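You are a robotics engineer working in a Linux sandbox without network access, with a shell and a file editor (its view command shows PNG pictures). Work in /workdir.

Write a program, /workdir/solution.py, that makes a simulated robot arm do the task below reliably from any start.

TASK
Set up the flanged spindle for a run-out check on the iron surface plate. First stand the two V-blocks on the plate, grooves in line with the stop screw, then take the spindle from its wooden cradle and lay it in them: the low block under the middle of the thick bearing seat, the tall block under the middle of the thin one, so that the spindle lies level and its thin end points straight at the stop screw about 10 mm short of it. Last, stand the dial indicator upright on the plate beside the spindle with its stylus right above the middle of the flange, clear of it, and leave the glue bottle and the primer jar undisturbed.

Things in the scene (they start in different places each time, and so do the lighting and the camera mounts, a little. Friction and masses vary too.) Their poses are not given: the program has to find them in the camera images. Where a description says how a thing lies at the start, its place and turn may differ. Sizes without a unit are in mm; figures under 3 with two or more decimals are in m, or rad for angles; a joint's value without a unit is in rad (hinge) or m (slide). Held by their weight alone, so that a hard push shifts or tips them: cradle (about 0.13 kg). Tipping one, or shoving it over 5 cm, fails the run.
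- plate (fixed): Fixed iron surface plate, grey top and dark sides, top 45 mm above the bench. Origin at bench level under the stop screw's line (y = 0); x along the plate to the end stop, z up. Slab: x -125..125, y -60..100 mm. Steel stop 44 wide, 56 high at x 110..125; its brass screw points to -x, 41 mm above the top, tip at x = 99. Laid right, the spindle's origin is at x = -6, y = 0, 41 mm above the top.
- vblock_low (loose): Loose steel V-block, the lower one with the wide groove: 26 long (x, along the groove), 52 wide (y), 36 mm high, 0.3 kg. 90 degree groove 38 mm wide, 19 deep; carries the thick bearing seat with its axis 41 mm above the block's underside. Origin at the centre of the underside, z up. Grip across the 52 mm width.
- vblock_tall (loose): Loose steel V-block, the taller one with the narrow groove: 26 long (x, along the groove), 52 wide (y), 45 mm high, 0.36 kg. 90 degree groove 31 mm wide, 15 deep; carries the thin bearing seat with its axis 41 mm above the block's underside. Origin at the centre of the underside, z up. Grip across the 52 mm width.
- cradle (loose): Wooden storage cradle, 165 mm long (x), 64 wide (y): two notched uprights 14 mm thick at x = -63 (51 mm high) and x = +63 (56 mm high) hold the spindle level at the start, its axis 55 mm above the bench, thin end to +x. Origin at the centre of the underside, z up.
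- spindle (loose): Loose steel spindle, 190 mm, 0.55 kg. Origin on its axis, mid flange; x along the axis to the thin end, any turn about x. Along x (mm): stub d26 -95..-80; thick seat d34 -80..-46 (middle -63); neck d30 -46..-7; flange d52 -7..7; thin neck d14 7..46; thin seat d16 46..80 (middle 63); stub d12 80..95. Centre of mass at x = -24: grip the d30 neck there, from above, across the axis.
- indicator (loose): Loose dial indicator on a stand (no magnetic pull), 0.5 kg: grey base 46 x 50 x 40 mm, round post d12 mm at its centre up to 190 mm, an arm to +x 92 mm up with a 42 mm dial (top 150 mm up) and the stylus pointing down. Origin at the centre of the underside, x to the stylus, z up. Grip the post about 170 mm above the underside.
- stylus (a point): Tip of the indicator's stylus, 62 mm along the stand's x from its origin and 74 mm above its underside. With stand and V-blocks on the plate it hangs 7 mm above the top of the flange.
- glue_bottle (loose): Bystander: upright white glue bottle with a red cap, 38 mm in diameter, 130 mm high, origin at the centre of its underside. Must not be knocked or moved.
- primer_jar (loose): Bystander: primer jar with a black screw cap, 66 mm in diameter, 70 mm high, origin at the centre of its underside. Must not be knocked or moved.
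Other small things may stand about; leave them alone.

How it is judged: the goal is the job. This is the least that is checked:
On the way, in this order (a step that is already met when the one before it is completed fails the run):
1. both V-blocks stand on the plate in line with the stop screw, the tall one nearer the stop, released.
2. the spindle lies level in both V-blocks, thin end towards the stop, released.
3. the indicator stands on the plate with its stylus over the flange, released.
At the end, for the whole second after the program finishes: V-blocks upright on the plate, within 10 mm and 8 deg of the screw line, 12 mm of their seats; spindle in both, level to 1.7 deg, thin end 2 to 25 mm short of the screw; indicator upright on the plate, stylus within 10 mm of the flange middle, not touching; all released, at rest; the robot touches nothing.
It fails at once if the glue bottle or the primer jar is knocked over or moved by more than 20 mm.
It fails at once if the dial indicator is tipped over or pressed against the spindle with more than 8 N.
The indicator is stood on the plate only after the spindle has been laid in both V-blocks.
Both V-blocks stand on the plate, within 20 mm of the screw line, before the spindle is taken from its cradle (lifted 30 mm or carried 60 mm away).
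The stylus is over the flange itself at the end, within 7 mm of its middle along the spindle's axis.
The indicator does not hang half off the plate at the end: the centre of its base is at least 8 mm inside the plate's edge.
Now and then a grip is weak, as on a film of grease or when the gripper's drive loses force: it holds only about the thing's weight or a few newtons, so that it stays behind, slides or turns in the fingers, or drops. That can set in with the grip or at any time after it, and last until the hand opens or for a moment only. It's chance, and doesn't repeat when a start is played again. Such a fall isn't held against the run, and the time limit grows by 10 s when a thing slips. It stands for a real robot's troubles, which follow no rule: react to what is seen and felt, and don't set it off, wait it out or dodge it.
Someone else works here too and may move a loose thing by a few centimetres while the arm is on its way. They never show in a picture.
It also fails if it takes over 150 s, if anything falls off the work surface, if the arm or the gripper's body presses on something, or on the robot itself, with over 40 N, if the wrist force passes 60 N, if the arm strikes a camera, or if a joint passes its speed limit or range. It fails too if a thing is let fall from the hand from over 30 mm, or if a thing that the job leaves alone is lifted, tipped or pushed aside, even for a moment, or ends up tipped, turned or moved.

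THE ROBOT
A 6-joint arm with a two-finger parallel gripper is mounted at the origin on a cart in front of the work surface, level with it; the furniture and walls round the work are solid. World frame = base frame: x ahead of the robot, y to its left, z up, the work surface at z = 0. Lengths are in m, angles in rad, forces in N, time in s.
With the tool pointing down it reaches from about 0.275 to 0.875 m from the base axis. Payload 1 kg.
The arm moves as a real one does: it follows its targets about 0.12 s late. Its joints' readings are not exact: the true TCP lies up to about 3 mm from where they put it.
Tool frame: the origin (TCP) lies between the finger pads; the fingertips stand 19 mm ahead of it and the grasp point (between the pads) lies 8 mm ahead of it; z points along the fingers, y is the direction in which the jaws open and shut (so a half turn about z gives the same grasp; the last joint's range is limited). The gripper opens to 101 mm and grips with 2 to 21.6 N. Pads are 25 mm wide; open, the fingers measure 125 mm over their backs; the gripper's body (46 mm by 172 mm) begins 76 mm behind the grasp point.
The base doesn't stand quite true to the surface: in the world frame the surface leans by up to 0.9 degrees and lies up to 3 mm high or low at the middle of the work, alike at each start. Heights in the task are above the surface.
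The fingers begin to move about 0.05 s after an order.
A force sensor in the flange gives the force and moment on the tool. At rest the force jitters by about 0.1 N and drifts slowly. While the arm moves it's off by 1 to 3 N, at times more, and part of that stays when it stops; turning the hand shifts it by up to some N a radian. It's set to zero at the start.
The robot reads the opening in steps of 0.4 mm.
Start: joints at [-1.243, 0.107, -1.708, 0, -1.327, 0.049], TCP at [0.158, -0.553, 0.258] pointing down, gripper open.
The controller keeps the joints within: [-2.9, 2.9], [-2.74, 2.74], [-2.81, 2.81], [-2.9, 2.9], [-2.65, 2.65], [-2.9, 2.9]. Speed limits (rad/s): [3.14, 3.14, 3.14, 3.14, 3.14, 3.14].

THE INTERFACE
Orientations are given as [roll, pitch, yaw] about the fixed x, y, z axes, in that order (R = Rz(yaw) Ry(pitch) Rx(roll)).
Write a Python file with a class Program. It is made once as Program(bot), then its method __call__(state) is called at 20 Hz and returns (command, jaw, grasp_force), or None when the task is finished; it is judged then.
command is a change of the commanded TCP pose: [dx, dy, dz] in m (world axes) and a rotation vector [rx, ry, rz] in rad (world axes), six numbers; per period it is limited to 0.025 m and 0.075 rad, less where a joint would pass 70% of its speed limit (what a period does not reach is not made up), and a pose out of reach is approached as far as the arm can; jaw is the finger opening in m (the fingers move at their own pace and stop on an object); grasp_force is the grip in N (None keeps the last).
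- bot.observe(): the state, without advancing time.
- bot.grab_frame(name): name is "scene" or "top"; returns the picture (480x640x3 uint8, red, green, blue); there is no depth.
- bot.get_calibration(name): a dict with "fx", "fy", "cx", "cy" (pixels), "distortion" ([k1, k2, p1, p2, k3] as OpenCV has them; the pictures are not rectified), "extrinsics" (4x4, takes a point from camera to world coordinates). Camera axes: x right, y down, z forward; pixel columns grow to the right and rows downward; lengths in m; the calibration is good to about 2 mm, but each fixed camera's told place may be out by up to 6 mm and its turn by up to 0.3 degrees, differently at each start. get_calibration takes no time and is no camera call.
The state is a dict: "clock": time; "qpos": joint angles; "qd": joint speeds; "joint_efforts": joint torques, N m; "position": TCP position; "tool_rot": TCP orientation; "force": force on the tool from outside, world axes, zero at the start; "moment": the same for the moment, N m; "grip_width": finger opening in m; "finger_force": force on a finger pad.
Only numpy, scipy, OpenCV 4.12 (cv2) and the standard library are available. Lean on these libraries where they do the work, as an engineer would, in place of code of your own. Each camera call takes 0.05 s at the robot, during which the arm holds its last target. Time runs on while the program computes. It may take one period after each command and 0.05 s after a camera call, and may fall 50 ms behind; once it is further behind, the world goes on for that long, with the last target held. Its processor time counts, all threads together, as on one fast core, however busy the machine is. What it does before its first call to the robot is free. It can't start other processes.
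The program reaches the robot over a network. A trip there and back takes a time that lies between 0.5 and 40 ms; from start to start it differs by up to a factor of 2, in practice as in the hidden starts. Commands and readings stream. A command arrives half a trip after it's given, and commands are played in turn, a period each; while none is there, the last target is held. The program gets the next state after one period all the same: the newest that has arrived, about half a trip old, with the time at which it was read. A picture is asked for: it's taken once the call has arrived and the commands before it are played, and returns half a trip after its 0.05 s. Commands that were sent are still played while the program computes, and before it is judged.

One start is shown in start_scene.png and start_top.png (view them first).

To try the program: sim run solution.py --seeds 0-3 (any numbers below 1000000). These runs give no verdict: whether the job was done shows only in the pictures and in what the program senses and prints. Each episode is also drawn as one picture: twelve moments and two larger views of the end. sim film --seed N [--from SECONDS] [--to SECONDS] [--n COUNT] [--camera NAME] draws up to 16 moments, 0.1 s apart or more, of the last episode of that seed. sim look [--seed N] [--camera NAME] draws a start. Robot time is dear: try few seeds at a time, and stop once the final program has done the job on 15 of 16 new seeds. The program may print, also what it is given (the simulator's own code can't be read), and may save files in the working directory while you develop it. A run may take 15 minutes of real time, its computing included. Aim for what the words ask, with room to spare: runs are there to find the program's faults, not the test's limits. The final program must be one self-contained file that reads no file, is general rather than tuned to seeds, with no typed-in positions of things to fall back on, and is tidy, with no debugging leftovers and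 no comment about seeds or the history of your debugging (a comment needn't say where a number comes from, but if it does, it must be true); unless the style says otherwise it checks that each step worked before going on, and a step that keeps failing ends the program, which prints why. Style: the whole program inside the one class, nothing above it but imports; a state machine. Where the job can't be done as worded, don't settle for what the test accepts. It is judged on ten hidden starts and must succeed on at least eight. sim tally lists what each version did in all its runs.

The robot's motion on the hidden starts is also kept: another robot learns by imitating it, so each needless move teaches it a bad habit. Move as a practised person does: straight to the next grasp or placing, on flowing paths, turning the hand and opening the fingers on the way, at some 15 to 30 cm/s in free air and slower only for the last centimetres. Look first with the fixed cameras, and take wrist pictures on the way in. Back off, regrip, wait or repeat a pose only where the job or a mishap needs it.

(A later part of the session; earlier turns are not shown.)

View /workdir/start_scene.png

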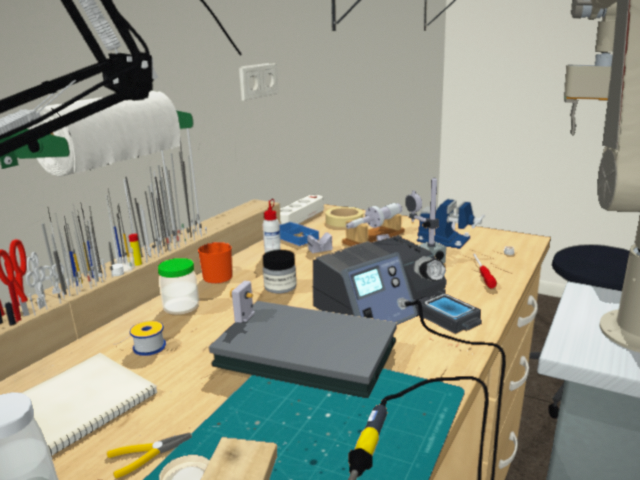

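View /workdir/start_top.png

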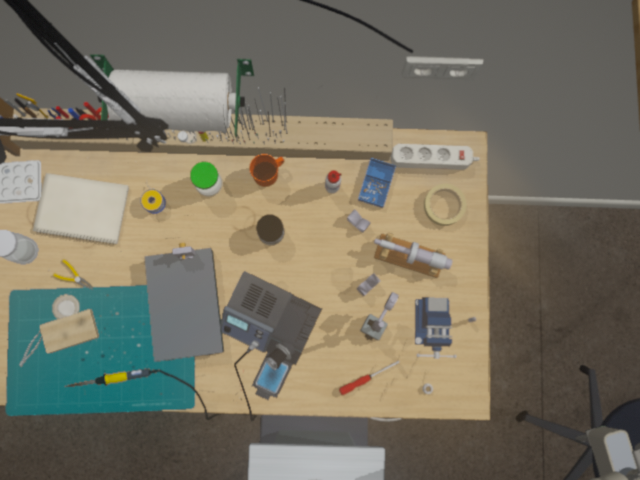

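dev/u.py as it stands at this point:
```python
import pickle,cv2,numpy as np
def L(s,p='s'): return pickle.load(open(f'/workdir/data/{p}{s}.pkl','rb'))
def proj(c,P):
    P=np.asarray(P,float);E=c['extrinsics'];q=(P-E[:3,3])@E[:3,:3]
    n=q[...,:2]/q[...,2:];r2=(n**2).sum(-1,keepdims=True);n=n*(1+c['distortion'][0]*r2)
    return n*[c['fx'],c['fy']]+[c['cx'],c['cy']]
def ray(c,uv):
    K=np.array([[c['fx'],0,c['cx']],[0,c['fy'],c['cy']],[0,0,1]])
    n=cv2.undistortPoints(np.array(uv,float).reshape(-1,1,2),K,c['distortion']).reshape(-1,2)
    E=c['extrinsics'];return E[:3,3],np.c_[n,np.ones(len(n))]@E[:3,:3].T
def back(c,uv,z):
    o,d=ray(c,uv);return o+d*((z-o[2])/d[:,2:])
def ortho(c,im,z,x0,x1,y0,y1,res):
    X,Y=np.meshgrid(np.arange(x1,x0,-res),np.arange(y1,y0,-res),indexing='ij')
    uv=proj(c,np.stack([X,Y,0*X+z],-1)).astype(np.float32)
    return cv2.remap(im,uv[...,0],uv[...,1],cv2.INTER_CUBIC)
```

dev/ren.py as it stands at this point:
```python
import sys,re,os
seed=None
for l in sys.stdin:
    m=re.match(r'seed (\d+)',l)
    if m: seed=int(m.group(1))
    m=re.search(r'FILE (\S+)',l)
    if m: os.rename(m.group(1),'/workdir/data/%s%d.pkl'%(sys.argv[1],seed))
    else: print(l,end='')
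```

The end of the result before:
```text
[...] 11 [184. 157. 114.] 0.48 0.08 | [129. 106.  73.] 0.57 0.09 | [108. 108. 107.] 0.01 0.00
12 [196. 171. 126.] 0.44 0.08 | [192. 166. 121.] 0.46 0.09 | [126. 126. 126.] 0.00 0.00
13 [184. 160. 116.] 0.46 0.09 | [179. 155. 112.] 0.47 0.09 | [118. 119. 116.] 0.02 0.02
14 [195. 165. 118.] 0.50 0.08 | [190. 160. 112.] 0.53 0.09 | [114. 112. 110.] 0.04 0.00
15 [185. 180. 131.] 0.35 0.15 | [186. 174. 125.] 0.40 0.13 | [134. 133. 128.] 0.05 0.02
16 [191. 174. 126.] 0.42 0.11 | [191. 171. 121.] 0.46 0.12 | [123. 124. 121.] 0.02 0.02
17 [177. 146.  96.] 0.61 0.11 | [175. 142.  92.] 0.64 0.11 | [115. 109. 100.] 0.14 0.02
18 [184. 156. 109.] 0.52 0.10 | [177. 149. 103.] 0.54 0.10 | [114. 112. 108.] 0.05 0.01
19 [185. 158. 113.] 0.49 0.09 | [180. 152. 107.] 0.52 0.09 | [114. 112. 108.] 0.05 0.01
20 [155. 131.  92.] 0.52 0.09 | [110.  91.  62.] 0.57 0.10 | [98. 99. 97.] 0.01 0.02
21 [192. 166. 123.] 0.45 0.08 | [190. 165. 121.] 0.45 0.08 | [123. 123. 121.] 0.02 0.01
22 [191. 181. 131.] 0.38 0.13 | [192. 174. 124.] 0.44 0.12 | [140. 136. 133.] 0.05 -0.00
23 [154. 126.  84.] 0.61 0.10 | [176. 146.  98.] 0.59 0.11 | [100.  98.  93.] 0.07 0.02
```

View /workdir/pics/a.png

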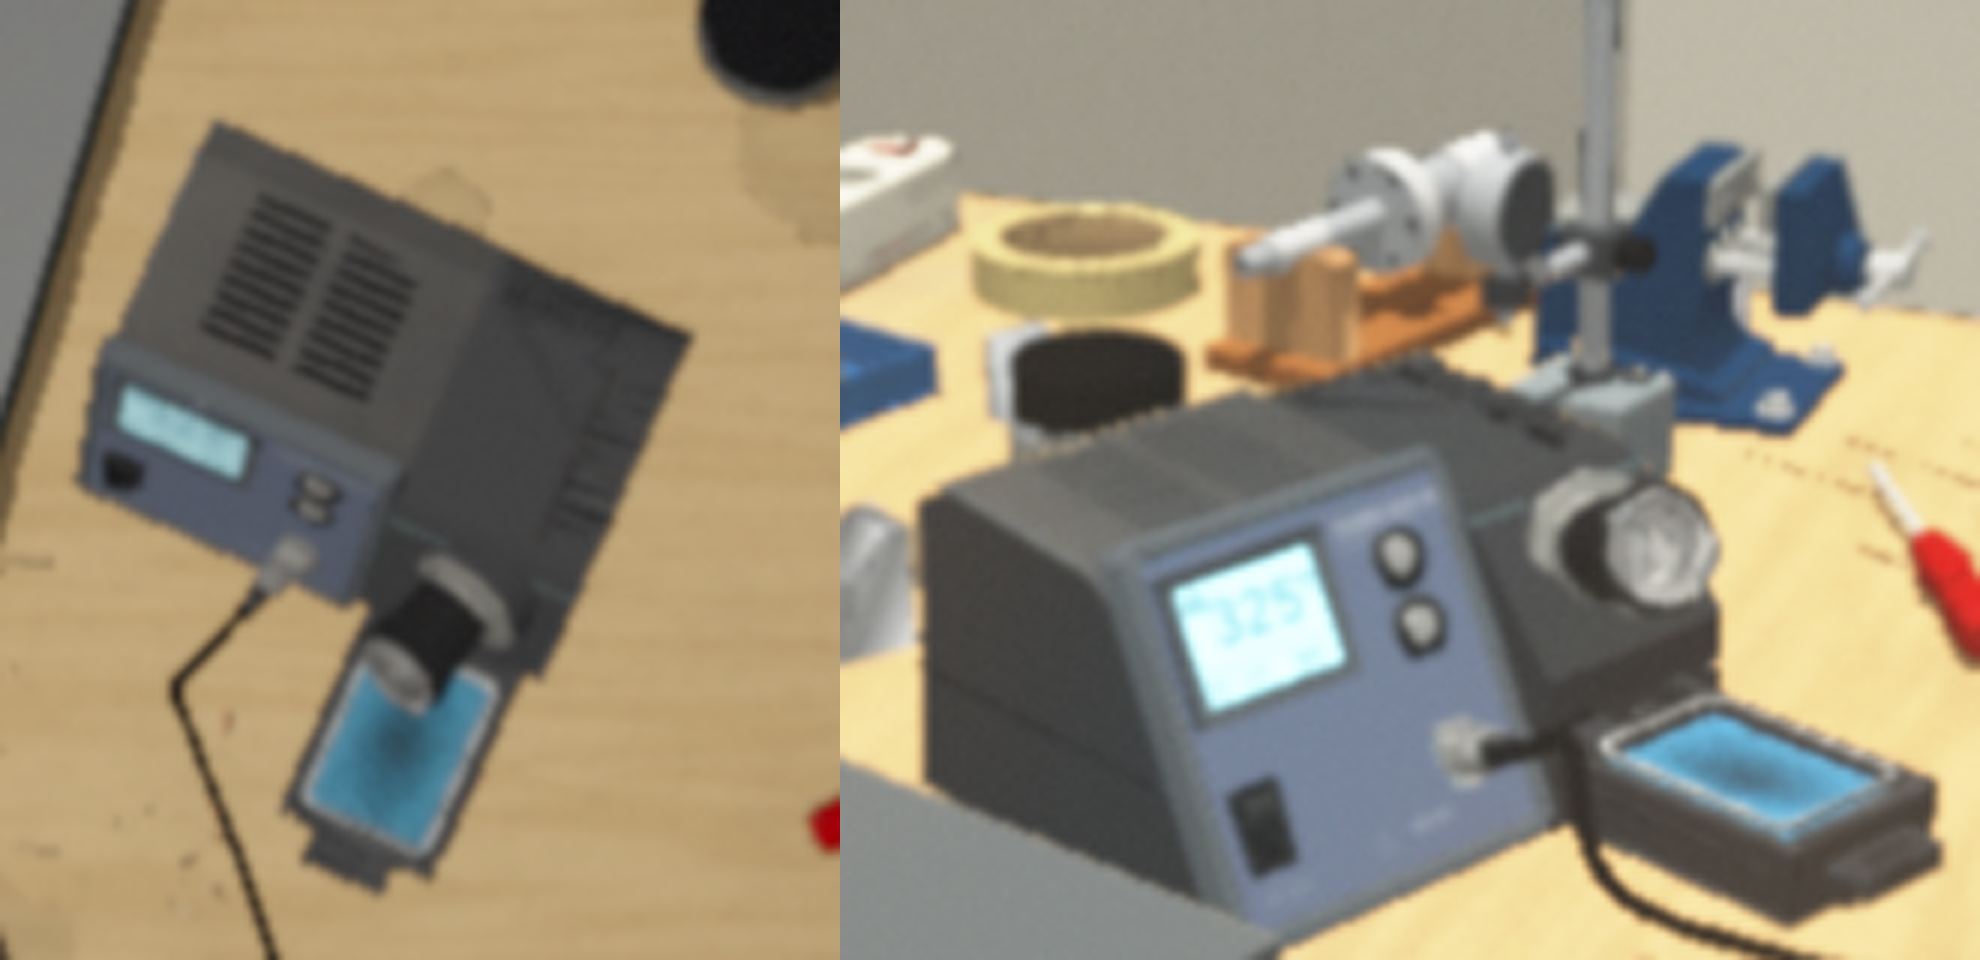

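```bash
cd /workdir; python3 - <<'E'
import sys;sys.path.insert(0,'dev')
from u import *
np.set_printoptions(precision=4,suppress=True,linewidth=220)
d=L(0)
def tri(a,b):
    A=np.zeros((3,3));B=np.zeros(3)
    for c,uv in ((d['top_cal'],a),(d['scene_cal'],b)):
        o,r=ray(c,uv);r=r[0]/np.linalg.norm(r[0]);M=np.eye(3)-np.outer(r,r);A+=M;B+=M@o
    return np.linalg.solve(A,B)
T=lambda u,v:(u/6+220-.42,v/6+250-.42);S=lambda u,v:((u-840)/6+290-.42,v/6+180-.42)
print('front right',tri(T(400,465),S(1430,450)),'back left',tri(T(218,125),S(925,500)),'front left',tri(T(110,340),S(1110,545)),'holder',tri(T(465,580),S(1570,475)),'far',tri(T(690,337),S(1430,360)))
print('vise',tri((110+678/2,130+378/2),S(1720,150)))
print('post',tri((110+603/2,130+366/2),(170+568/2.3,160+38/2.3)),'bottle',tri((110+447/2,130+82/2),(170+191/2.3,160+112/2.3)),'mug',tri((110+327/2,130+68/2),(170+77/2.3,160+213/2.3)),'green',tri((110+207/2,130+88/2),(164,271)))
E
cat > dev/vis.py <<'E'
import cv2
import numpy as np
from scipy.spatial.transform import Rotation

class V:
    @staticmethod
    def box(x0, x1, y0, y1, z0, z1):
        return np.array([[x, y, z] for x in (x0, x1) for y in (y0, y1) for z in (z0, z1)]) / 1000

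    @staticmethod
    def rod(axis, a0, a1, diameter, u=0, v=0):
        t = np.linspace(0, 2 * np.pi, 16, endpoint=False)
        ring = np.c_[u + diameter / 2 * np.cos(t), v + diameter / 2 * np.sin(t)]
        return np.vstack([np.insert(ring, 'xyz'.index(axis), a, axis=1) for a in (a0, a1)]) / 1000

    def make_shapes(self):
        box, rod = self.box, self.rod
        def vblock(h, g):
            half = [(0, 0), (26, 0), (26, h), (g, h), (0, h - g)]
            return [np.array([[x, s * y, z] for x in (-13, 13) for y, z in half]) / 1000 for s in (-1, 1)]
        return {
            'low': vblock(36, 19), 'tall': vblock(45, 15.5), 'block': vblock(40, 17),
            'spindle': [rod('x', a, b, d) for a, b, d in ((-95, -80, 26), (-80, -46, 34), (-46, -7, 30), (-7, 7, 52), (7, 46, 14), (46, 80, 16), (80, 95, 12))],
            'indicator': [box(-23, 23, -25, 25, 0, 40), rod('z', 40, 190, 12), rod('x', 0, 62, 8, 0, 92), rod('y', -9, 9, 42, 62, 124), rod('z',74,150,8,62,0)],
            'plate': [box(-125, 125, -60, 100, 44, 45)],
            'stop': [box(110, 125, -22, 22, 45, 101)],
            'jar': [rod('z', 55, 70, 66)], 'cap': [rod('z', 90, 110, 28)],
        }
    def project(self, p):
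        q = (p - self.eye) @ self.view
        n = q[..., :2] / q[..., 2:]
        return n * (1 + self.k1 * (n * n).sum(-1, keepdims=True)) * self.focal + self.centre
    def unproject(self, uv, z):
        n = (uv - self.centre) / self.focal
        n = n / (1 + self.k1 * (n * n).sum())
        ray = self.view @ np.r_[n, 1]
        return self.eye + ray * (z - self.eye[2]) / ray[2]
    def setcam(self,c):
        self.eye=c['extrinsics'][:3,3].copy();self.view=c['extrinsics'][:3,:3].copy();self.k1=c['distortion'][0]
        self.focal=np.array([c['fx'],c['fy']]);self.centre=np.array([c['cx'],c['cy']])
    @staticmethod
    def placed(points, pose):
        c, s = np.cos(pose[3]), np.sin(pose[3])
        return points @ np.array([[c, s, 0], [-s, c, 0], [0, 0, 1]]) + pose[:3]
    def maps(self, rgb):
        f = rgb.astype(np.float32) + 4
        r, g, b = cv2.split(np.log(f))
        warm, green = r - b, g - (r + b) / 2
        x,y=np.meshgrid(np.linspace(.3,.8,30),np.linspace(-.35,.25,30))
        u,v=self.project(np.stack([x,y,0*x],-1)).astype(int).reshape(-1,2).T
        level=np.percentile(warm[v,u],60)
        grey=max(level-0.45,0.02)
        t = (warm - grey) / (level - grey)
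        wood = np.clip(t, 0, 1)
        steel = np.clip(1 - t, 0, 1) * np.clip((t + 0.8) / 0.3, 0, 1) * (green < 0.15)
        return dict(steel=steel,wood=wood,t=t,warm=warm,green=green,lum=f.mean(2),m=(steel-wood).astype(np.float32))
    def silhouette(self, shape, pose, corner, size):
        mask = np.zeros(size[::-1], np.uint8)
        for part in shape:
            uv = (self.project(self.placed(part, pose)) - corner) * 16
            cv2.fillConvexPoly(mask, cv2.convexHull(uv.round().astype(np.int32)), 1, shift=4)
        return mask
    def search(self, feature, shape, near, reach, yaws):
        mid = np.r_[near[:2], near[2] + np.vstack(shape)[:, 2].mean()]
        uv = self.project(mid)
        best = (-9, None)
        span=int(reach*self.focal[0]/self.eye[2])
        for yaw in yaws:
            pose = np.r_[near[:3], yaw]
            px = self.project(self.placed(np.vstack(shape), pose))
            corner = np.floor(px.min(0)).astype(int) - 4
            size = np.ceil(px.max(0)).astype(int) + 5 - corner
            inside = self.silhouette(shape, pose, corner, size)
            ring = cv2.dilate(inside, np.ones((7, 7), np.uint8)) - inside
            kernel = (inside / inside.sum() - ring / ring.sum()).astype(np.float32) / 2
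            lo = np.maximum(corner - span, 0); hi = corner + size + span
            _, score, _, at = cv2.minMaxLoc(cv2.matchTemplate(feature[lo[1]:hi[1], lo[0]:hi[0]], kernel, cv2.TM_CCORR))
            if score > best[0]:
                best = score, np.r_[self.unproject(uv + lo + at - corner, mid[2])[:2], near[2], yaw]
        return best
    def outline(self, shape, pose):
        hulls, points, normals = [], [], []
        for part in shape:
            uv = self.project(self.placed(part, pose)).astype(np.float32)
            order = cv2.convexHull(uv, returnPoints=False).ravel()
            hulls.append(uv[order])
            a, b = order, np.roll(order, -1)
            side = uv[b] - uv[a]
            length = np.hypot(*side.T)
            ends = np.cumsum(length)
            s = np.arange(0.5, ends[-1], 1.0)
            i = np.searchsorted(ends, s)
            w = ((ends[i] - s) / length[i])[:, None]
            points.append(part[a[i]] * w + part[b[i]] * (1 - w))
            normals.append(side[i, ::-1] * [1, -1] / length[i, None])
        points, normals = np.vstack(points), np.vstack(normals)
        out = self.project(self.placed(points, pose)) + 1.5 * normals
        free = np.ones(len(points), bool)
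        for h in hulls:
            e = np.roll(h, -1, 0) - h
            free &= ((out[:, None] - h) * (e[:, ::-1] * [1, -1])).sum(-1).max(1) > 0
        return points[free], normals[free]
    def refine(self, feature, shape, pose):
        pose = pose.copy()
        offsets = np.arange(-3.5, 3.6, 0.25)
        for width in (2.5, 1.5, 1.0,1.0):
            points, normals = self.outline(shape, pose)
            uv = self.project(self.placed(points, pose))
            at = (uv[:, None] + offsets[:, None] * normals[:, None]).astype(np.float32)
            profile = cv2.remap(feature, at[..., 0], at[..., 1], cv2.INTER_LINEAR)
            fall = np.maximum(profile[:, :-4] - profile[:, 4:], 0)**2 * np.exp(-0.5 * (offsets[2:-2] / (2*width)) ** 2)+1e-9
            gap = fall @ offsets[2:-2] / fall.sum(1)
            weight = np.sqrt(np.sqrt(fall.max(1)))
            jac = np.stack([((self.project(self.placed(points, pose + 1e-4 * np.eye(4)[k])) - uv) * normals).sum(1) / 1e-4 for k in (0, 1, 3)], 1)
            step = np.zeros(3)
            for _ in range(4):
                w = weight / (1 + ((gap - jac @ step) / (width/2)) ** 2) ** 0.5
                step = np.linalg.lstsq(jac * w[:, None], gap * w, rcond=None)[0]
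            pose[[0, 1, 3]] += step
        return pose
E
cat > dev/t1.py <<'E'
import sys,time;sys.path.insert(0,'dev')
from u import *
from vis import V
np.set_printoptions(precision=3,suppress=True,linewidth=220)
v=V();S=v.make_shapes();rows=[];res={}
for s in range(24):
    d=L(s);v.setcam(d['top_cal']);im=d['top'][0];t0=time.process_time();M=v.maps(im);m=M['m'].copy();out={}
    txt=''
    for name,near,z,reach,yaws in (('plate',(.55,.2),0,.3,np.arange(0,2*np.pi,.1)),('spindle',(.55,-.1),.055,.3,np.arange(0,2*np.pi,.1)),('indicator',(.55,-.1),0,.3,np.arange(0,2*np.pi,.15)),('block',(.55,0),0,.3,np.arange(0,np.pi,.2)),('block',(.55,0),0,.3,np.arange(0,np.pi,.2))):
        sc,p=v.search(m,S[name],np.r_[near,z],reach,yaws)
        sc,p=v.search(m,S[name],p,.02,p[3]+np.arange(-3,4)*.06)
        p=v.refine(M['m'],S[name],p)
        m[cv2.dilate(v.silhouette(S[name],p,0,(640,480)),np.ones((3,3)))>0]=0
        out.setdefault(name,[]).append(p);txt+='%s %.2f %s '%(name[:2],sc,p[[0,1,3]])
    print(s,'%.2f'%(time.process_time()-t0),txt);res[s]=out
pickle.dump(res,open('data/res.pkl','wb'))
E
python3 dev/t1.py
```

```text
front right [0.4158 0.1059 0.1118] back left [0.5454 0.1765 0.1013] front left [0.464  0.2147 0.1154] holder [0.3766 0.0831 0.1015] far [ 0.4615 -0.0032  0.0977]
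vise [ 0.4358 -0.2585  0.1039]
post [ 0.4492 -0.1617  0.1909] bottle [0.7719 0.0004 0.1276] mug [0.8038 0.1416 0.0692] green [0.7764 0.2818 0.0868]
0 0.38 pl 0.74 [0.523 0.306 6.009] sp 0.81 [ 0.593 -0.291  1.319] in 0.81 [ 0.458 -0.164  1.352] bl 0.81 [0.64  0.094 2.586] bl 0.79 [ 0.67  -0.132  1.155] 
1 0.28 pl 0.68 [0.507 0.357 0.223] sp 0.83 [ 0.621 -0.25   1.112] in 0.79 [ 0.482 -0.144  5.221] bl 0.78 [ 0.708 -0.017  1.16 ] bl 0.77 [ 0.59  -0.114  0.648] 
2 0.27 pl 0.73 [0.507 0.349 2.91 ] sp 0.82 [ 0.591 -0.317  0.884] in 0.78 [ 0.45  -0.079  0.469] bl 0.78 [0.668 0.03  0.694] bl 0.75 [ 0.558 -0.012  1.619] 
3 0.28 pl 0.67 [0.48  0.298 0.032] sp 0.84 [ 0.624 -0.233  0.956] in 0.79 [ 0.458 -0.111  4.031] bl 0.78 [0.701 0.076 2.422] bl 0.77 [0.664 0.162 2.32 ] 
4 0.29 pl 0.77 [0.545 0.361 2.901] sp 0.80 [ 0.611 -0.173  0.958] in 0.78 [ 0.468 -0.073  3.779] bl 0.74 [0.631 0.018 1.242] bl 0.74 [0.705 0.099 2.307] 
5 0.29 pl 0.66 [0.466 0.138 1.139] sp 0.75 [ 0.622 -0.213  0.877] in 0.72 [ 0.474 -0.1    0.135] bl 0.67 [0.596 0.113 0.856] bl 0.64 [0.686 0.065 1.788] 
6 0.29 pl 0.73 [0.513 0.308 6.209] sp 0.78 [ 0.615 -0.209  1.066] in 0.73 [ 0.442 -0.122  6.022] bl 0.70 [0.584 0.089 1.884] bl 0.60 [0.702 0.039 2.256] 
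7 0.29 pl 0.68 [0.52  0.346 6.128] sp 0.84 [ 0.66  -0.171  1.386] in 0.81 [ 0.482 -0.108  2.184] bl 0.75 [ 0.563 -0.07   2.48 ] bl 0.71 [0.628 0.056 2.349] 
8 0.30 pl 0.65 [0.457 0.115 1.135] sp 0.78 [ 0.643 -0.165  1.089] in 0.69 [ 0.456 -0.116  0.163] bl 0.68 [ 0.604 -0.005  3.005] bl 0.67 [0.673 0.134 2.238] 
9 0.29 pl 0.66 [0.544 0.31  0.127] sp 0.78 [ 0.611 -0.284  1.441] in 0.80 [ 0.501 -0.156  1.985] bl 0.78 [ 0.575 -0.132 -0.014] bl 0.74 [0.705 0.142 1.866] 
10 0.29 pl 0.70 [0.542 0.305 6.085] sp 0.83 [ 0.584 -0.245  1.394] in 0.71 [ 0.41  -0.131  1.05 ] bl 0.75 [ 0.682 -0.001  0.725] bl 0.70 [0.622 0.078 2.44 ] 
11 0.32 pl 0.72 [0.474 0.319 6.021] sp 0.81 [ 0.615 -0.228  0.933] in 0.78 [ 0.471 -0.107  1.025] bl 0.81 [0.652 0.01  2.508] bl 0.79 [ 0.561 -0.097  2.591] 
12 0.30 pl 0.66 [0.468 0.143 1.144] sp 0.84 [ 0.61  -0.275  0.92 ] in 0.81 [ 0.423 -0.058  5.412] bl 0.81 [ 0.718 -0.02   2.374] bl 0.74 [0.677 0.145 1.336] 
13 0.29 pl 0.70 [0.546 0.385 3.006] sp 0.85 [ 0.601 -0.28   0.848] in 0.74 [ 0.441 -0.134 -0.006] bl 0.75 [ 0.621 -0.08   1.392] bl 0.69 [0.681 0.112 1.128] 
14 0.31 pl 0.68 [0.523 0.358 3.32 ] sp 0.83 [ 0.622 -0.293  1.317] in 0.72 [ 0.437 -0.13   4.606] bl 0.78 [0.64  0.131 1.63 ] bl 0.79 [ 0.603 -0.096  2.896] 
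15 0.29 pl 0.63 [0.531 0.384 2.891] sp 0.72 [ 0.61  -0.238  1.075] in 0.62 [ 0.444 -0.133  5.033] bl 0.67 [ 0.684 -0.005  2.686] bl 0.54 [0.612 0.08  1.479] 
16 0.27 pl 0.73 [0.511 0.311 6.19 ] sp 0.75 [ 0.608 -0.33   1.405] in 0.80 [ 0.424 -0.076  5.455] bl 0.75 [0.648 0.179 1.677] bl 0.74 [ 0.602 -0.145  0.724] 
17 0.27 pl 0.72 [0.528 0.302 6.201] sp 0.83 [ 0.598 -0.185  1.246] in 0.74 [ 0.471 -0.074  4.395] bl 0.71 [0.566 0.058 1.763] bl 0.66 [ 0.698  0.003 -0.047] 
18 0.29 pl 0.72 [0.513 0.378 2.906] sp 0.83 [ 0.63  -0.258  1.223] in 0.80 [ 0.452 -0.07   3.526] bl 0.81 [0.627 0.199 2.957] bl 0.76 [0.716 0.108 1.214] 
19 0.27 pl 0.66 [0.516 0.394 2.899] sp 0.84 [ 0.611 -0.195  1.203] in 0.75 [ 0.449 -0.133  1.013] bl 0.71 [ 0.648 -0.036  0.036] bl 0.60 [ 0.496 -0.27  -0.072] 
20 0.29 pl 0.65 [0.41  0.106 4.294] sp 0.76 [ 0.583 -0.282  1.491] in 0.83 [ 0.553 -0.048  2.105] bl 0.83 [ 0.666 -0.136  0.62 ] bl 0.85 [0.689 0.178 2.193] 
21 0.27 pl 0.70 [0.544 0.374 2.913] sp 0.79 [ 0.621 -0.238  0.918] in 0.74 [ 0.468 -0.073  4.722] bl 0.68 [0.688 0.003 1.673] bl 0.70 [ 0.518 -0.157  2.206] 
22 0.28 pl 0.62 [0.498 0.34  3.209] sp 0.81 [ 0.634 -0.211  1.391] in 0.78 [ 0.455 -0.169  3.42 ] bl 0.73 [ 0.718 -0.017 -0.033] bl 0.71 [ 0.551 -0.103  0.205] 
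23 0.27 pl 0.73 [0.535 0.365 2.918] sp 0.84 [ 0.584 -0.323  0.985] in 0.82 [ 0.436 -0.077  4.267] bl 0.82 [0.619 0.089 0.156] bl 0.83 [ 0.715 -0.011  1.9  ]
```

```bash
cd /workdir; cat > dev/t2.py <<'E'
import sys,time;sys.path.insert(0,'dev')
from u import *
from vis import V
v=V();S=v.make_shapes();res=pickle.load(open('data/res.pkl','rb'))
def chip(s,p,z,w,h,res=0.0005):
    d=L(s);v.setcam(d['top_cal'])
    X,Y=np.meshgrid(np.arange(*w,res),-np.arange(*h,res))
    uv=v.project(v.placed(np.stack([X,Y,0*X+z],-1),p)).astype(np.float32)
    return cv2.remap(d['top'][0],uv[...,0],uv[...,1],cv2.INTER_CUBIC)[...,::-1]
B=[]
for s in range(24):
    c=[chip(s,p,.035,(-.03,.03),(-.04,.04)) for p in res[s]['block']]
    c.sort(key=lambda a:a[40:120,45:75].mean());B.append(np.hstack(c))
im=np.vstack([np.hstack(B[i:i+6]) for i in range(0,24,6)])
ind=[np.mean([chip(s,res[s]['indicator'][0],z,(-.05,.11),(-.05,.05)) for s in range(24)],0).astype(np.uint8) for z in (.04,.092,.124,.19)]
cv2.imwrite('pics/a.png',np.vstack([im,cv2.resize(np.hstack(ind),(1440,225))]))
E
python3 dev/t2.py
```

View /workdir/pics/a.png

View /workdir/pics/m20.png

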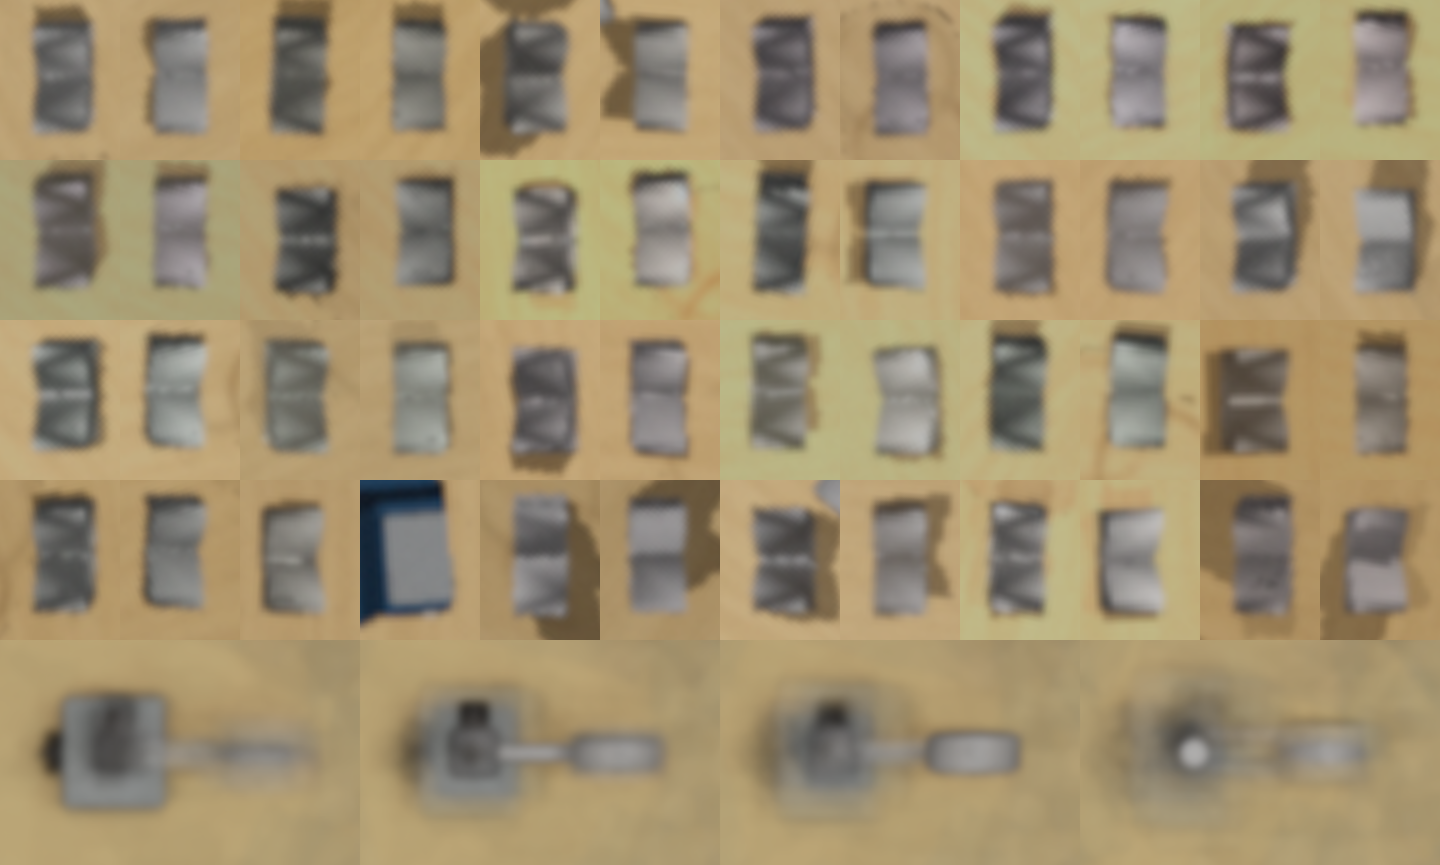

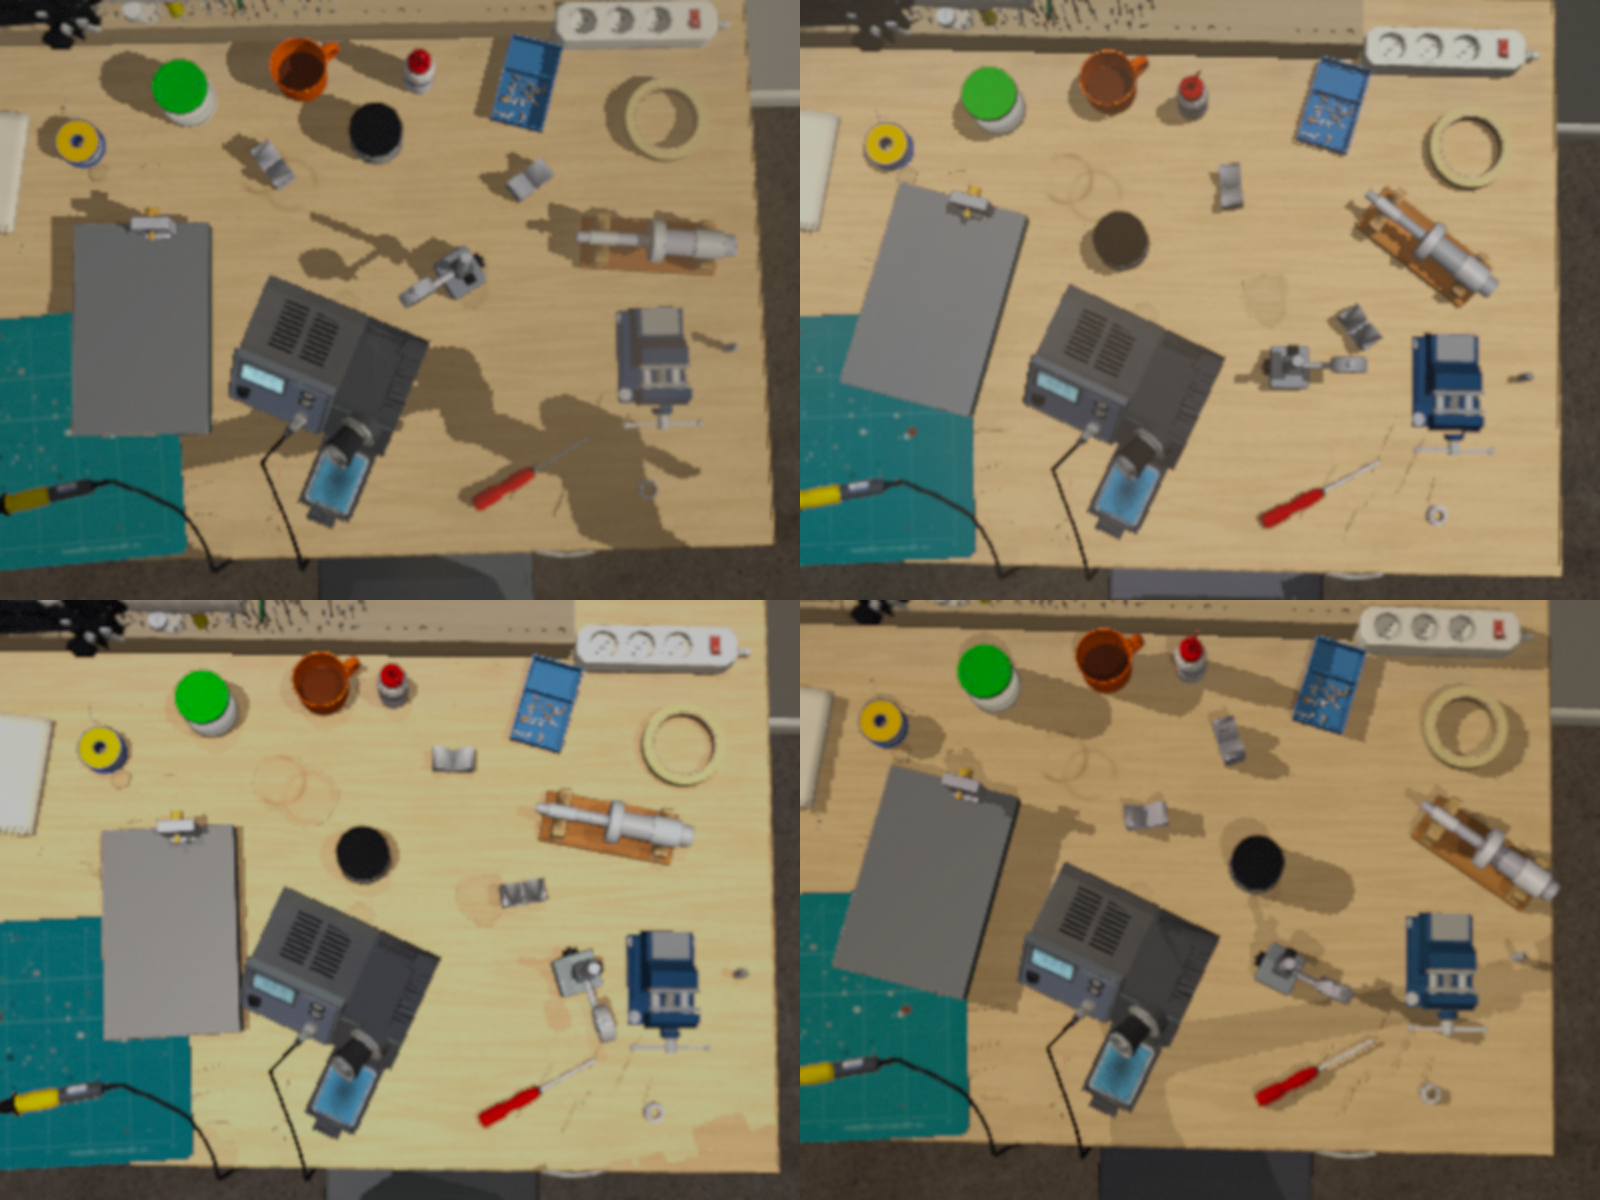

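```bash
cd /workdir; cat > dev/touch.py <<'E'
import numpy as np, pickle, time
from scipy.spatial.transform import Rotation as Ro
class Program:
    def __init__(self, bot):
        self.bot=bot
        self.p=np.array([.158,-.553,.258]); self.R=Ro.from_euler('xyz',[np.pi,0,-1.292])
        self.d={'log':[],'shots':[]}
        for n in ('top','scene'): self.d[n+'_cal']=bot.get_calibration(n)
        self.g=self.run(); self.jaw=0.02
    def shot(self):
        b=self.bot.observe();t=self.bot.grab_frame('top');a=self.bot.observe()
        self.d['shots'].append(dict(top=t,before=b,state=a))
    def go(self,p,yaw,snap=False):
        p0,R0=self.p.copy(),self.R; p=np.array(p); rv=(Ro.from_euler('xyz',[np.pi,0,yaw])*R0.inv()).as_rotvec()
        n=int(max(np.linalg.norm(p-p0)/0.2,np.linalg.norm(rv)/0.8,0.5)*20)
        for i in range(1,n+1):
            u=i/n;u=u*u*(3-2*u)
            q=p0+u*(p-p0);R=Ro.from_rotvec(u*rv)*R0
            c=np.r_[q-self.p,(R*self.R.inv()).as_rotvec()];self.p,self.R=q,R
            yield c
            if snap and i==int(n*.65): self.shot()
    def run(self):
        self.shot()
        for (x,y,z),yaw in [((.27,-.32,0),-1),((.7,-.39,0),0),((.72,.22,0),0),((.56,.37,.045),0),((.43,.36,.045),1),((.31,-.01,0),1.57)]:
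            yield from self.go((x,y,.23),yaw,True)
            yield from self.go((x,y,z+.031),yaw)
            for i in range(6): yield np.zeros(6)
            self.shot()
            f0=self.s['force'][2];tr=[]
            for i in range(50):
                tr.append((self.s['position'][2],self.s['force'][2]-f0,self.p[2]))
                if tr[-1][1]>3: break
                self.p[2]-=.0006; yield np.array([0,0,-.0006,0,0,0])
            for i in range(5):
                yield np.zeros(6)
                tr.append((self.s['position'][2],self.s['force'][2]-f0,self.p[2]))
            print(x,y,z,(self.s['position']-self.p).round(4),' '.join('%.1f/%.1f/%.1f'%((a-z-.019)*1e3,(c-z-.019)*1e3,b) for a,b,c in tr[-11:]))
            yield from self.go((x,y,.23),yaw)
        f='/workdir/data/g_%d.pkl'%time.time_ns(); pickle.dump(self.d,open(f,'wb')); print('FILE',f)
    def __call__(self,s):
        self.s=s
        self.d['log'].append((s,self.p.copy(),self.R.as_rotvec()))
        c=next(self.g,None)
        return None if c is None else (c,self.jaw,20)
E
sim run dev/touch.py --seeds 5-6 | python3 dev/ren.py t
```

```text
seed 5: ran (33.8 s)
  peaks (forces smoothed over 0.04 s; joint_speed as a share of its limit): {'wrist_N': 14.47, 'joint_speed': 0.33}
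  printed:
    0.27 -0.32 0 [ 0.0007 -0.0003  0.0011] 2.9/1.8/-0.3 2.3/1.2/-0.2 1.7/0.6/0.1 1.1/0.0/-0.1 0.5/-0.6/-0.1 -0.1/-1.2/3.5 -0.1/-1.2/4.3 -0.1/-1.2/3.5 -0.1/-1.2/4.9 -0.1/-1.2/6.4 -0.1/-1.2/6.2
    0.7 -0.39 0 [ 0.001  -0.0002  0.004 ] -1.3/-2.4/0.6 -1.2/-3.0/0.4 -1.3/-3.6/0.6 -1.4/-4.2/1.8 -1.4/-4.8/2.4 -1.4/-5.4/3.8 -1.4/-5.4/4.8 -1.4/-5.4/6.1 -1.4/-5.4/6.1 -1.4/-5.4/6.5 -1.4/-5.4/6.4
    0.72 0.22 0 [0.0012 0.0005 0.004 ] 2.3/1.2/0.5 2.4/0.6/1.2 2.3/0.0/1.3 2.3/-0.6/1.4 2.3/-1.2/2.6 2.2/-1.8/4.9 2.2/-1.8/6.2 2.2/-1.8/7.3 2.2/-1.8/7.6 2.2/-1.8/7.5 2.2/-1.8/7.4
    0.56 0.37 0.045 [0.0014 0.001  0.0034] 4.2/3.0/1.0 3.6/2.4/0.7 3.6/1.8/1.1 3.4/1.2/1.7 3.5/0.6/1.2 3.4/-0.0/5.2 3.4/-0.0/7.6 3.4/-0.0/8.1 3.4/-0.0/7.2 3.4/-0.0/5.7 3.4/-0.0/5.8
    0.43 0.36 0.045 [0.0011 0.001  0.0012] 6.7/5.4/0.1 6.1/4.8/0.2 5.5/4.2/0.4 4.8/3.6/0.5 4.2/3.0/0.4 3.6/2.4/4.9 3.7/2.4/0.7 3.6/2.4/5.1 3.6/2.4/2.0 3.6/2.4/1.6 3.6/2.4/2.3
    0.31 -0.01 0 [0.001  0.0002 0.0025] 3.5/2.4/-0.6 2.9/1.8/-0.3 2.3/1.2/0.1 2.0/0.6/0.2 1.9/0.0/1.6 1.9/-0.6/5.5 1.9/-0.6/10.3 1.9/-0.6/13.1 1.9/-0.6/13.6 1.9/-0.6/14.0 1.9/-0.6/13.9
seed 6: ran (33.82 s)
  peaks (forces smoothed over 0.04 s; joint_speed as a share of its limit): {'wrist_N': 14.48, 'joint_speed': 0.33}
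  printed:
    0.27 -0.32 0 [ 0.0007 -0.0003  0.0011] 2.9/1.8/0.3 2.3/1.2/0.2 1.7/0.6/0.3 1.1/0.0/0.1 0.5/-0.6/0.5 -0.1/-1.2/3.6 -0.1/-1.2/4.5 -0.1/-1.2/3.1 -0.1/-1.2/4.5 -0.1/-1.2/5.6 -0.1/-1.2/6.1
    0.7 -0.39 0 [ 0.001  -0.0002  0.004 ] -1.3/-2.4/0.1 -1.2/-3.0/0.3 -1.3/-3.6/0.6 -1.4/-4.2/1.9 -1.4/-4.8/2.4 -1.4/-5.4/4.2 -1.4/-5.4/5.3 -1.4/-5.4/6.5 -1.4/-5.4/6.8 -1.4/-5.4/6.8 -1.4/-5.4/7.2
    0.72 0.22 0 [0.0013 0.0005 0.004 ] 2.3/1.2/0.6 2.4/0.6/0.9 2.3/0.0/1.5 2.3/-0.6/1.7 2.3/-1.2/3.0 2.2/-1.8/5.0 2.2/-1.8/6.4 2.2/-1.8/7.2 2.2/-1.8/7.4 2.2/-1.8/7.5 2.2/-1.8/7.7
    0.56 0.37 0.045 [0.0014 0.001  0.0034] 4.2/3.0/0.0 3.6/2.4/-0.1 3.6/1.8/0.2 3.4/1.2/1.0 3.5/0.6/0.7 3.4/-0.0/5.0 3.4/-0.0/6.8 3.4/-0.0/7.3 3.4/-0.0/6.5 3.4/-0.0/5.5 3.4/-0.0/5.3
    0.43 0.36 0.045 [0.0011 0.001  0.0012] 6.7/5.4/0.0 6.1/4.8/0.2 5.5/4.2/-0.0 4.8/3.6/0.0 4.2/3.0/0.2 3.6/2.4/5.0 3.7/2.4/0.3 3.6/2.4/5.0 3.6/2.4/2.2 3.6/2.4/1.6 3.6/2.4/2.1
    0.31 -0.01 0 [0.001  0.0002 0.0025] 3.5/2.4/0.4 2.9/1.8/0.6 2.3/1.2/0.6 2.0/0.6/1.2 1.9/0.0/2.2 1.9/-0.6/5.9 1.9/-0.6/10.9 1.9/-0.6/13.3 1.9/-0.6/13.8 1.9/-0.6/14.2 1.9/-0.6/14.7
seed 5 drawn, picture: /workdir/pics/film_29_5.png
seed 6 drawn, picture: /workdir/pics/film_29_6.png
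2 run
```

```bash
cd /workdir; cat > dev/t3.py <<'E'
import sys,time;sys.path.insert(0,'dev')
from u import *
from vis import V
from scipy.spatial.transform import Rotation as Ro
np.set_printoptions(precision=2,suppress=True,linewidth=220)
v=V()
# lid height from the scene camera + picture of lid chips
d=L(3,'t');c=d['scene_cal'];ims=[]
for s in d['shots'][3:7]:
    st=s['state'];R=Ro.from_euler('xyz',st['tool_rot'])
    uv0=proj(c,st['position']+[0,0,.08]).round()
    im=cv2.resize(cv2.getRectSubPix(s['scene'],(151,151),tuple(uv0)),None,fx=3,fy=3,interpolation=cv2.INTER_CUBIC)[...,::-1].copy()
    for z in (-.068,-.145):
        P=R.apply([[.023,.086,z],[.023,-.086,z],[-.023,-.086,z],[-.023,.086,z]])+st['position']
        cv2.polylines(im,[((proj(c,P)-uv0+75.5)*3).astype(np.int32)],True,(0,0,255))
    for y in (1,-1):
        P=R.apply([[.0125,y*st['grip_width']/2,.019],[-.0125,y*st['grip_width']/2,.019]])+st['position']
        cv2.polylines(im,[((proj(c,P)-uv0+75.5)*3).astype(np.int32)],True,(0,0,255))
    ims.append(im)
top=np.hstack(ims)
ch=[]
for sd in (5,6):
    d=L(sd,'t');v.setcam(d['top_cal'])
    for s in d['shots'][1:]:
        st=s['state'];R=Ro.from_euler('xyz',st['tool_rot'])
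        X,Y=np.meshgrid(np.arange(-.045,.045,.0006),np.arange(-.11,.11,.0006))
        uv=v.project(np.stack([X,Y,0*X-.145],-1)@R.as_matrix().T+st['position']).astype(np.float32)
        im=cv2.remap(s['top'],uv[...,0],uv[...,1],cv2.INTER_CUBIC)[...,::-1].copy()
        cv2.rectangle(im,(37,40),(113,327),(0,0,255));ch.append(im)
        print(sd,'%.4f %.4f'%(s['before']['clock'],st['clock']),(st['position']-s['before']['position'])*1e3)
bot=np.vstack([np.hstack(ch[:12]),np.hstack(ch[12:])])
cv2.imwrite('pics/a.png',np.vstack([top[:,:1800],bot]))
E
python3 dev/t3.py
```

View /workdir/pics/a.png

```text
5 0.8583 0.9250 [ 8.52 17.74 -1.93]
5 2.6750 2.7417 [-0.48  0.67 -0.46]
5 6.4917 6.5500 [17.03 -2.72 -0.53]
5 8.6000 8.6667 [-0.64  0.35 -1.01]
5 13.3667 13.4333 [ 0.25 19.1  -0.13]
5 15.7833 15.8417 [-0.73 -0.15 -0.86]
5 18.9417 19.0083 [-15.11  14.3    0.39]
5 20.4583 20.5250 [-0.97 -0.25 -0.99]
5 23.3750 23.4417 [-10.21  -0.77   0.21]
5 24.9417 25.0083 [-0.79 -0.65 -0.86]
5 28.0583 28.1167 [ -5.38 -16.57   0.05]
5 30.0667 30.1333 [-0.48 -0.   -0.31]
6 0.8583 0.9250 [ 8.52 17.74 -1.93]
6 2.6750 2.7417 [-0.48  0.67 -0.45]
6 6.4917 6.5583 [19.45 -3.12 -0.62]
6 8.6083 8.6750 [-0.64  0.35 -1.01]
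6 13.3750 13.4333 [ 0.15 16.73 -0.12]
6 15.7833 15.8500 [-0.79 -0.17 -0.99]
6 18.9500 19.0167 [-15.11  14.29   0.39]
6 20.4667 20.5333 [-0.97 -0.25 -0.99]
6 23.3833 23.4500 [-10.21  -0.77   0.21]
6 24.9500 25.0167 [-0.79 -0.65 -0.86]
6 28.0667 28.1333 [ -6.14 -18.91   0.06]
6 30.0833 30.1500 [-0.48 -0.   -0.3 ]
```

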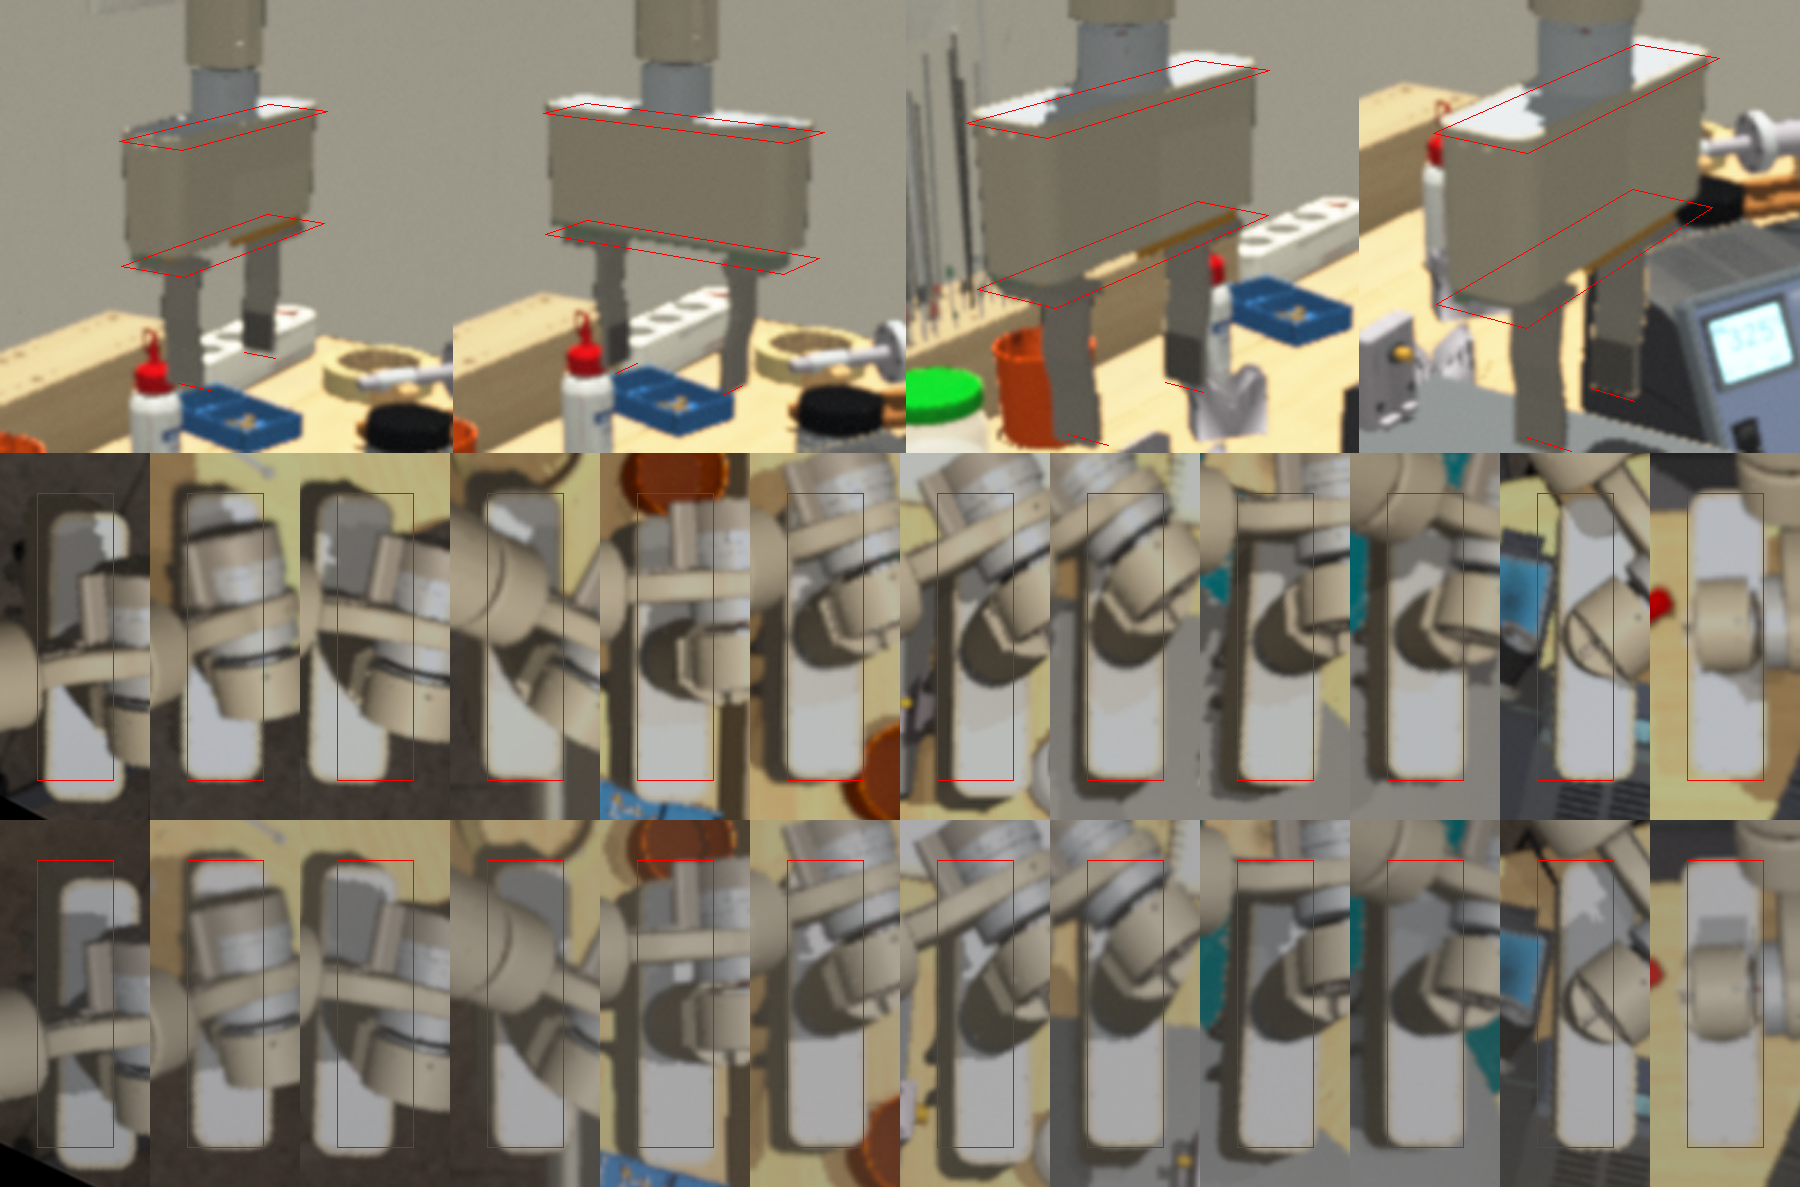

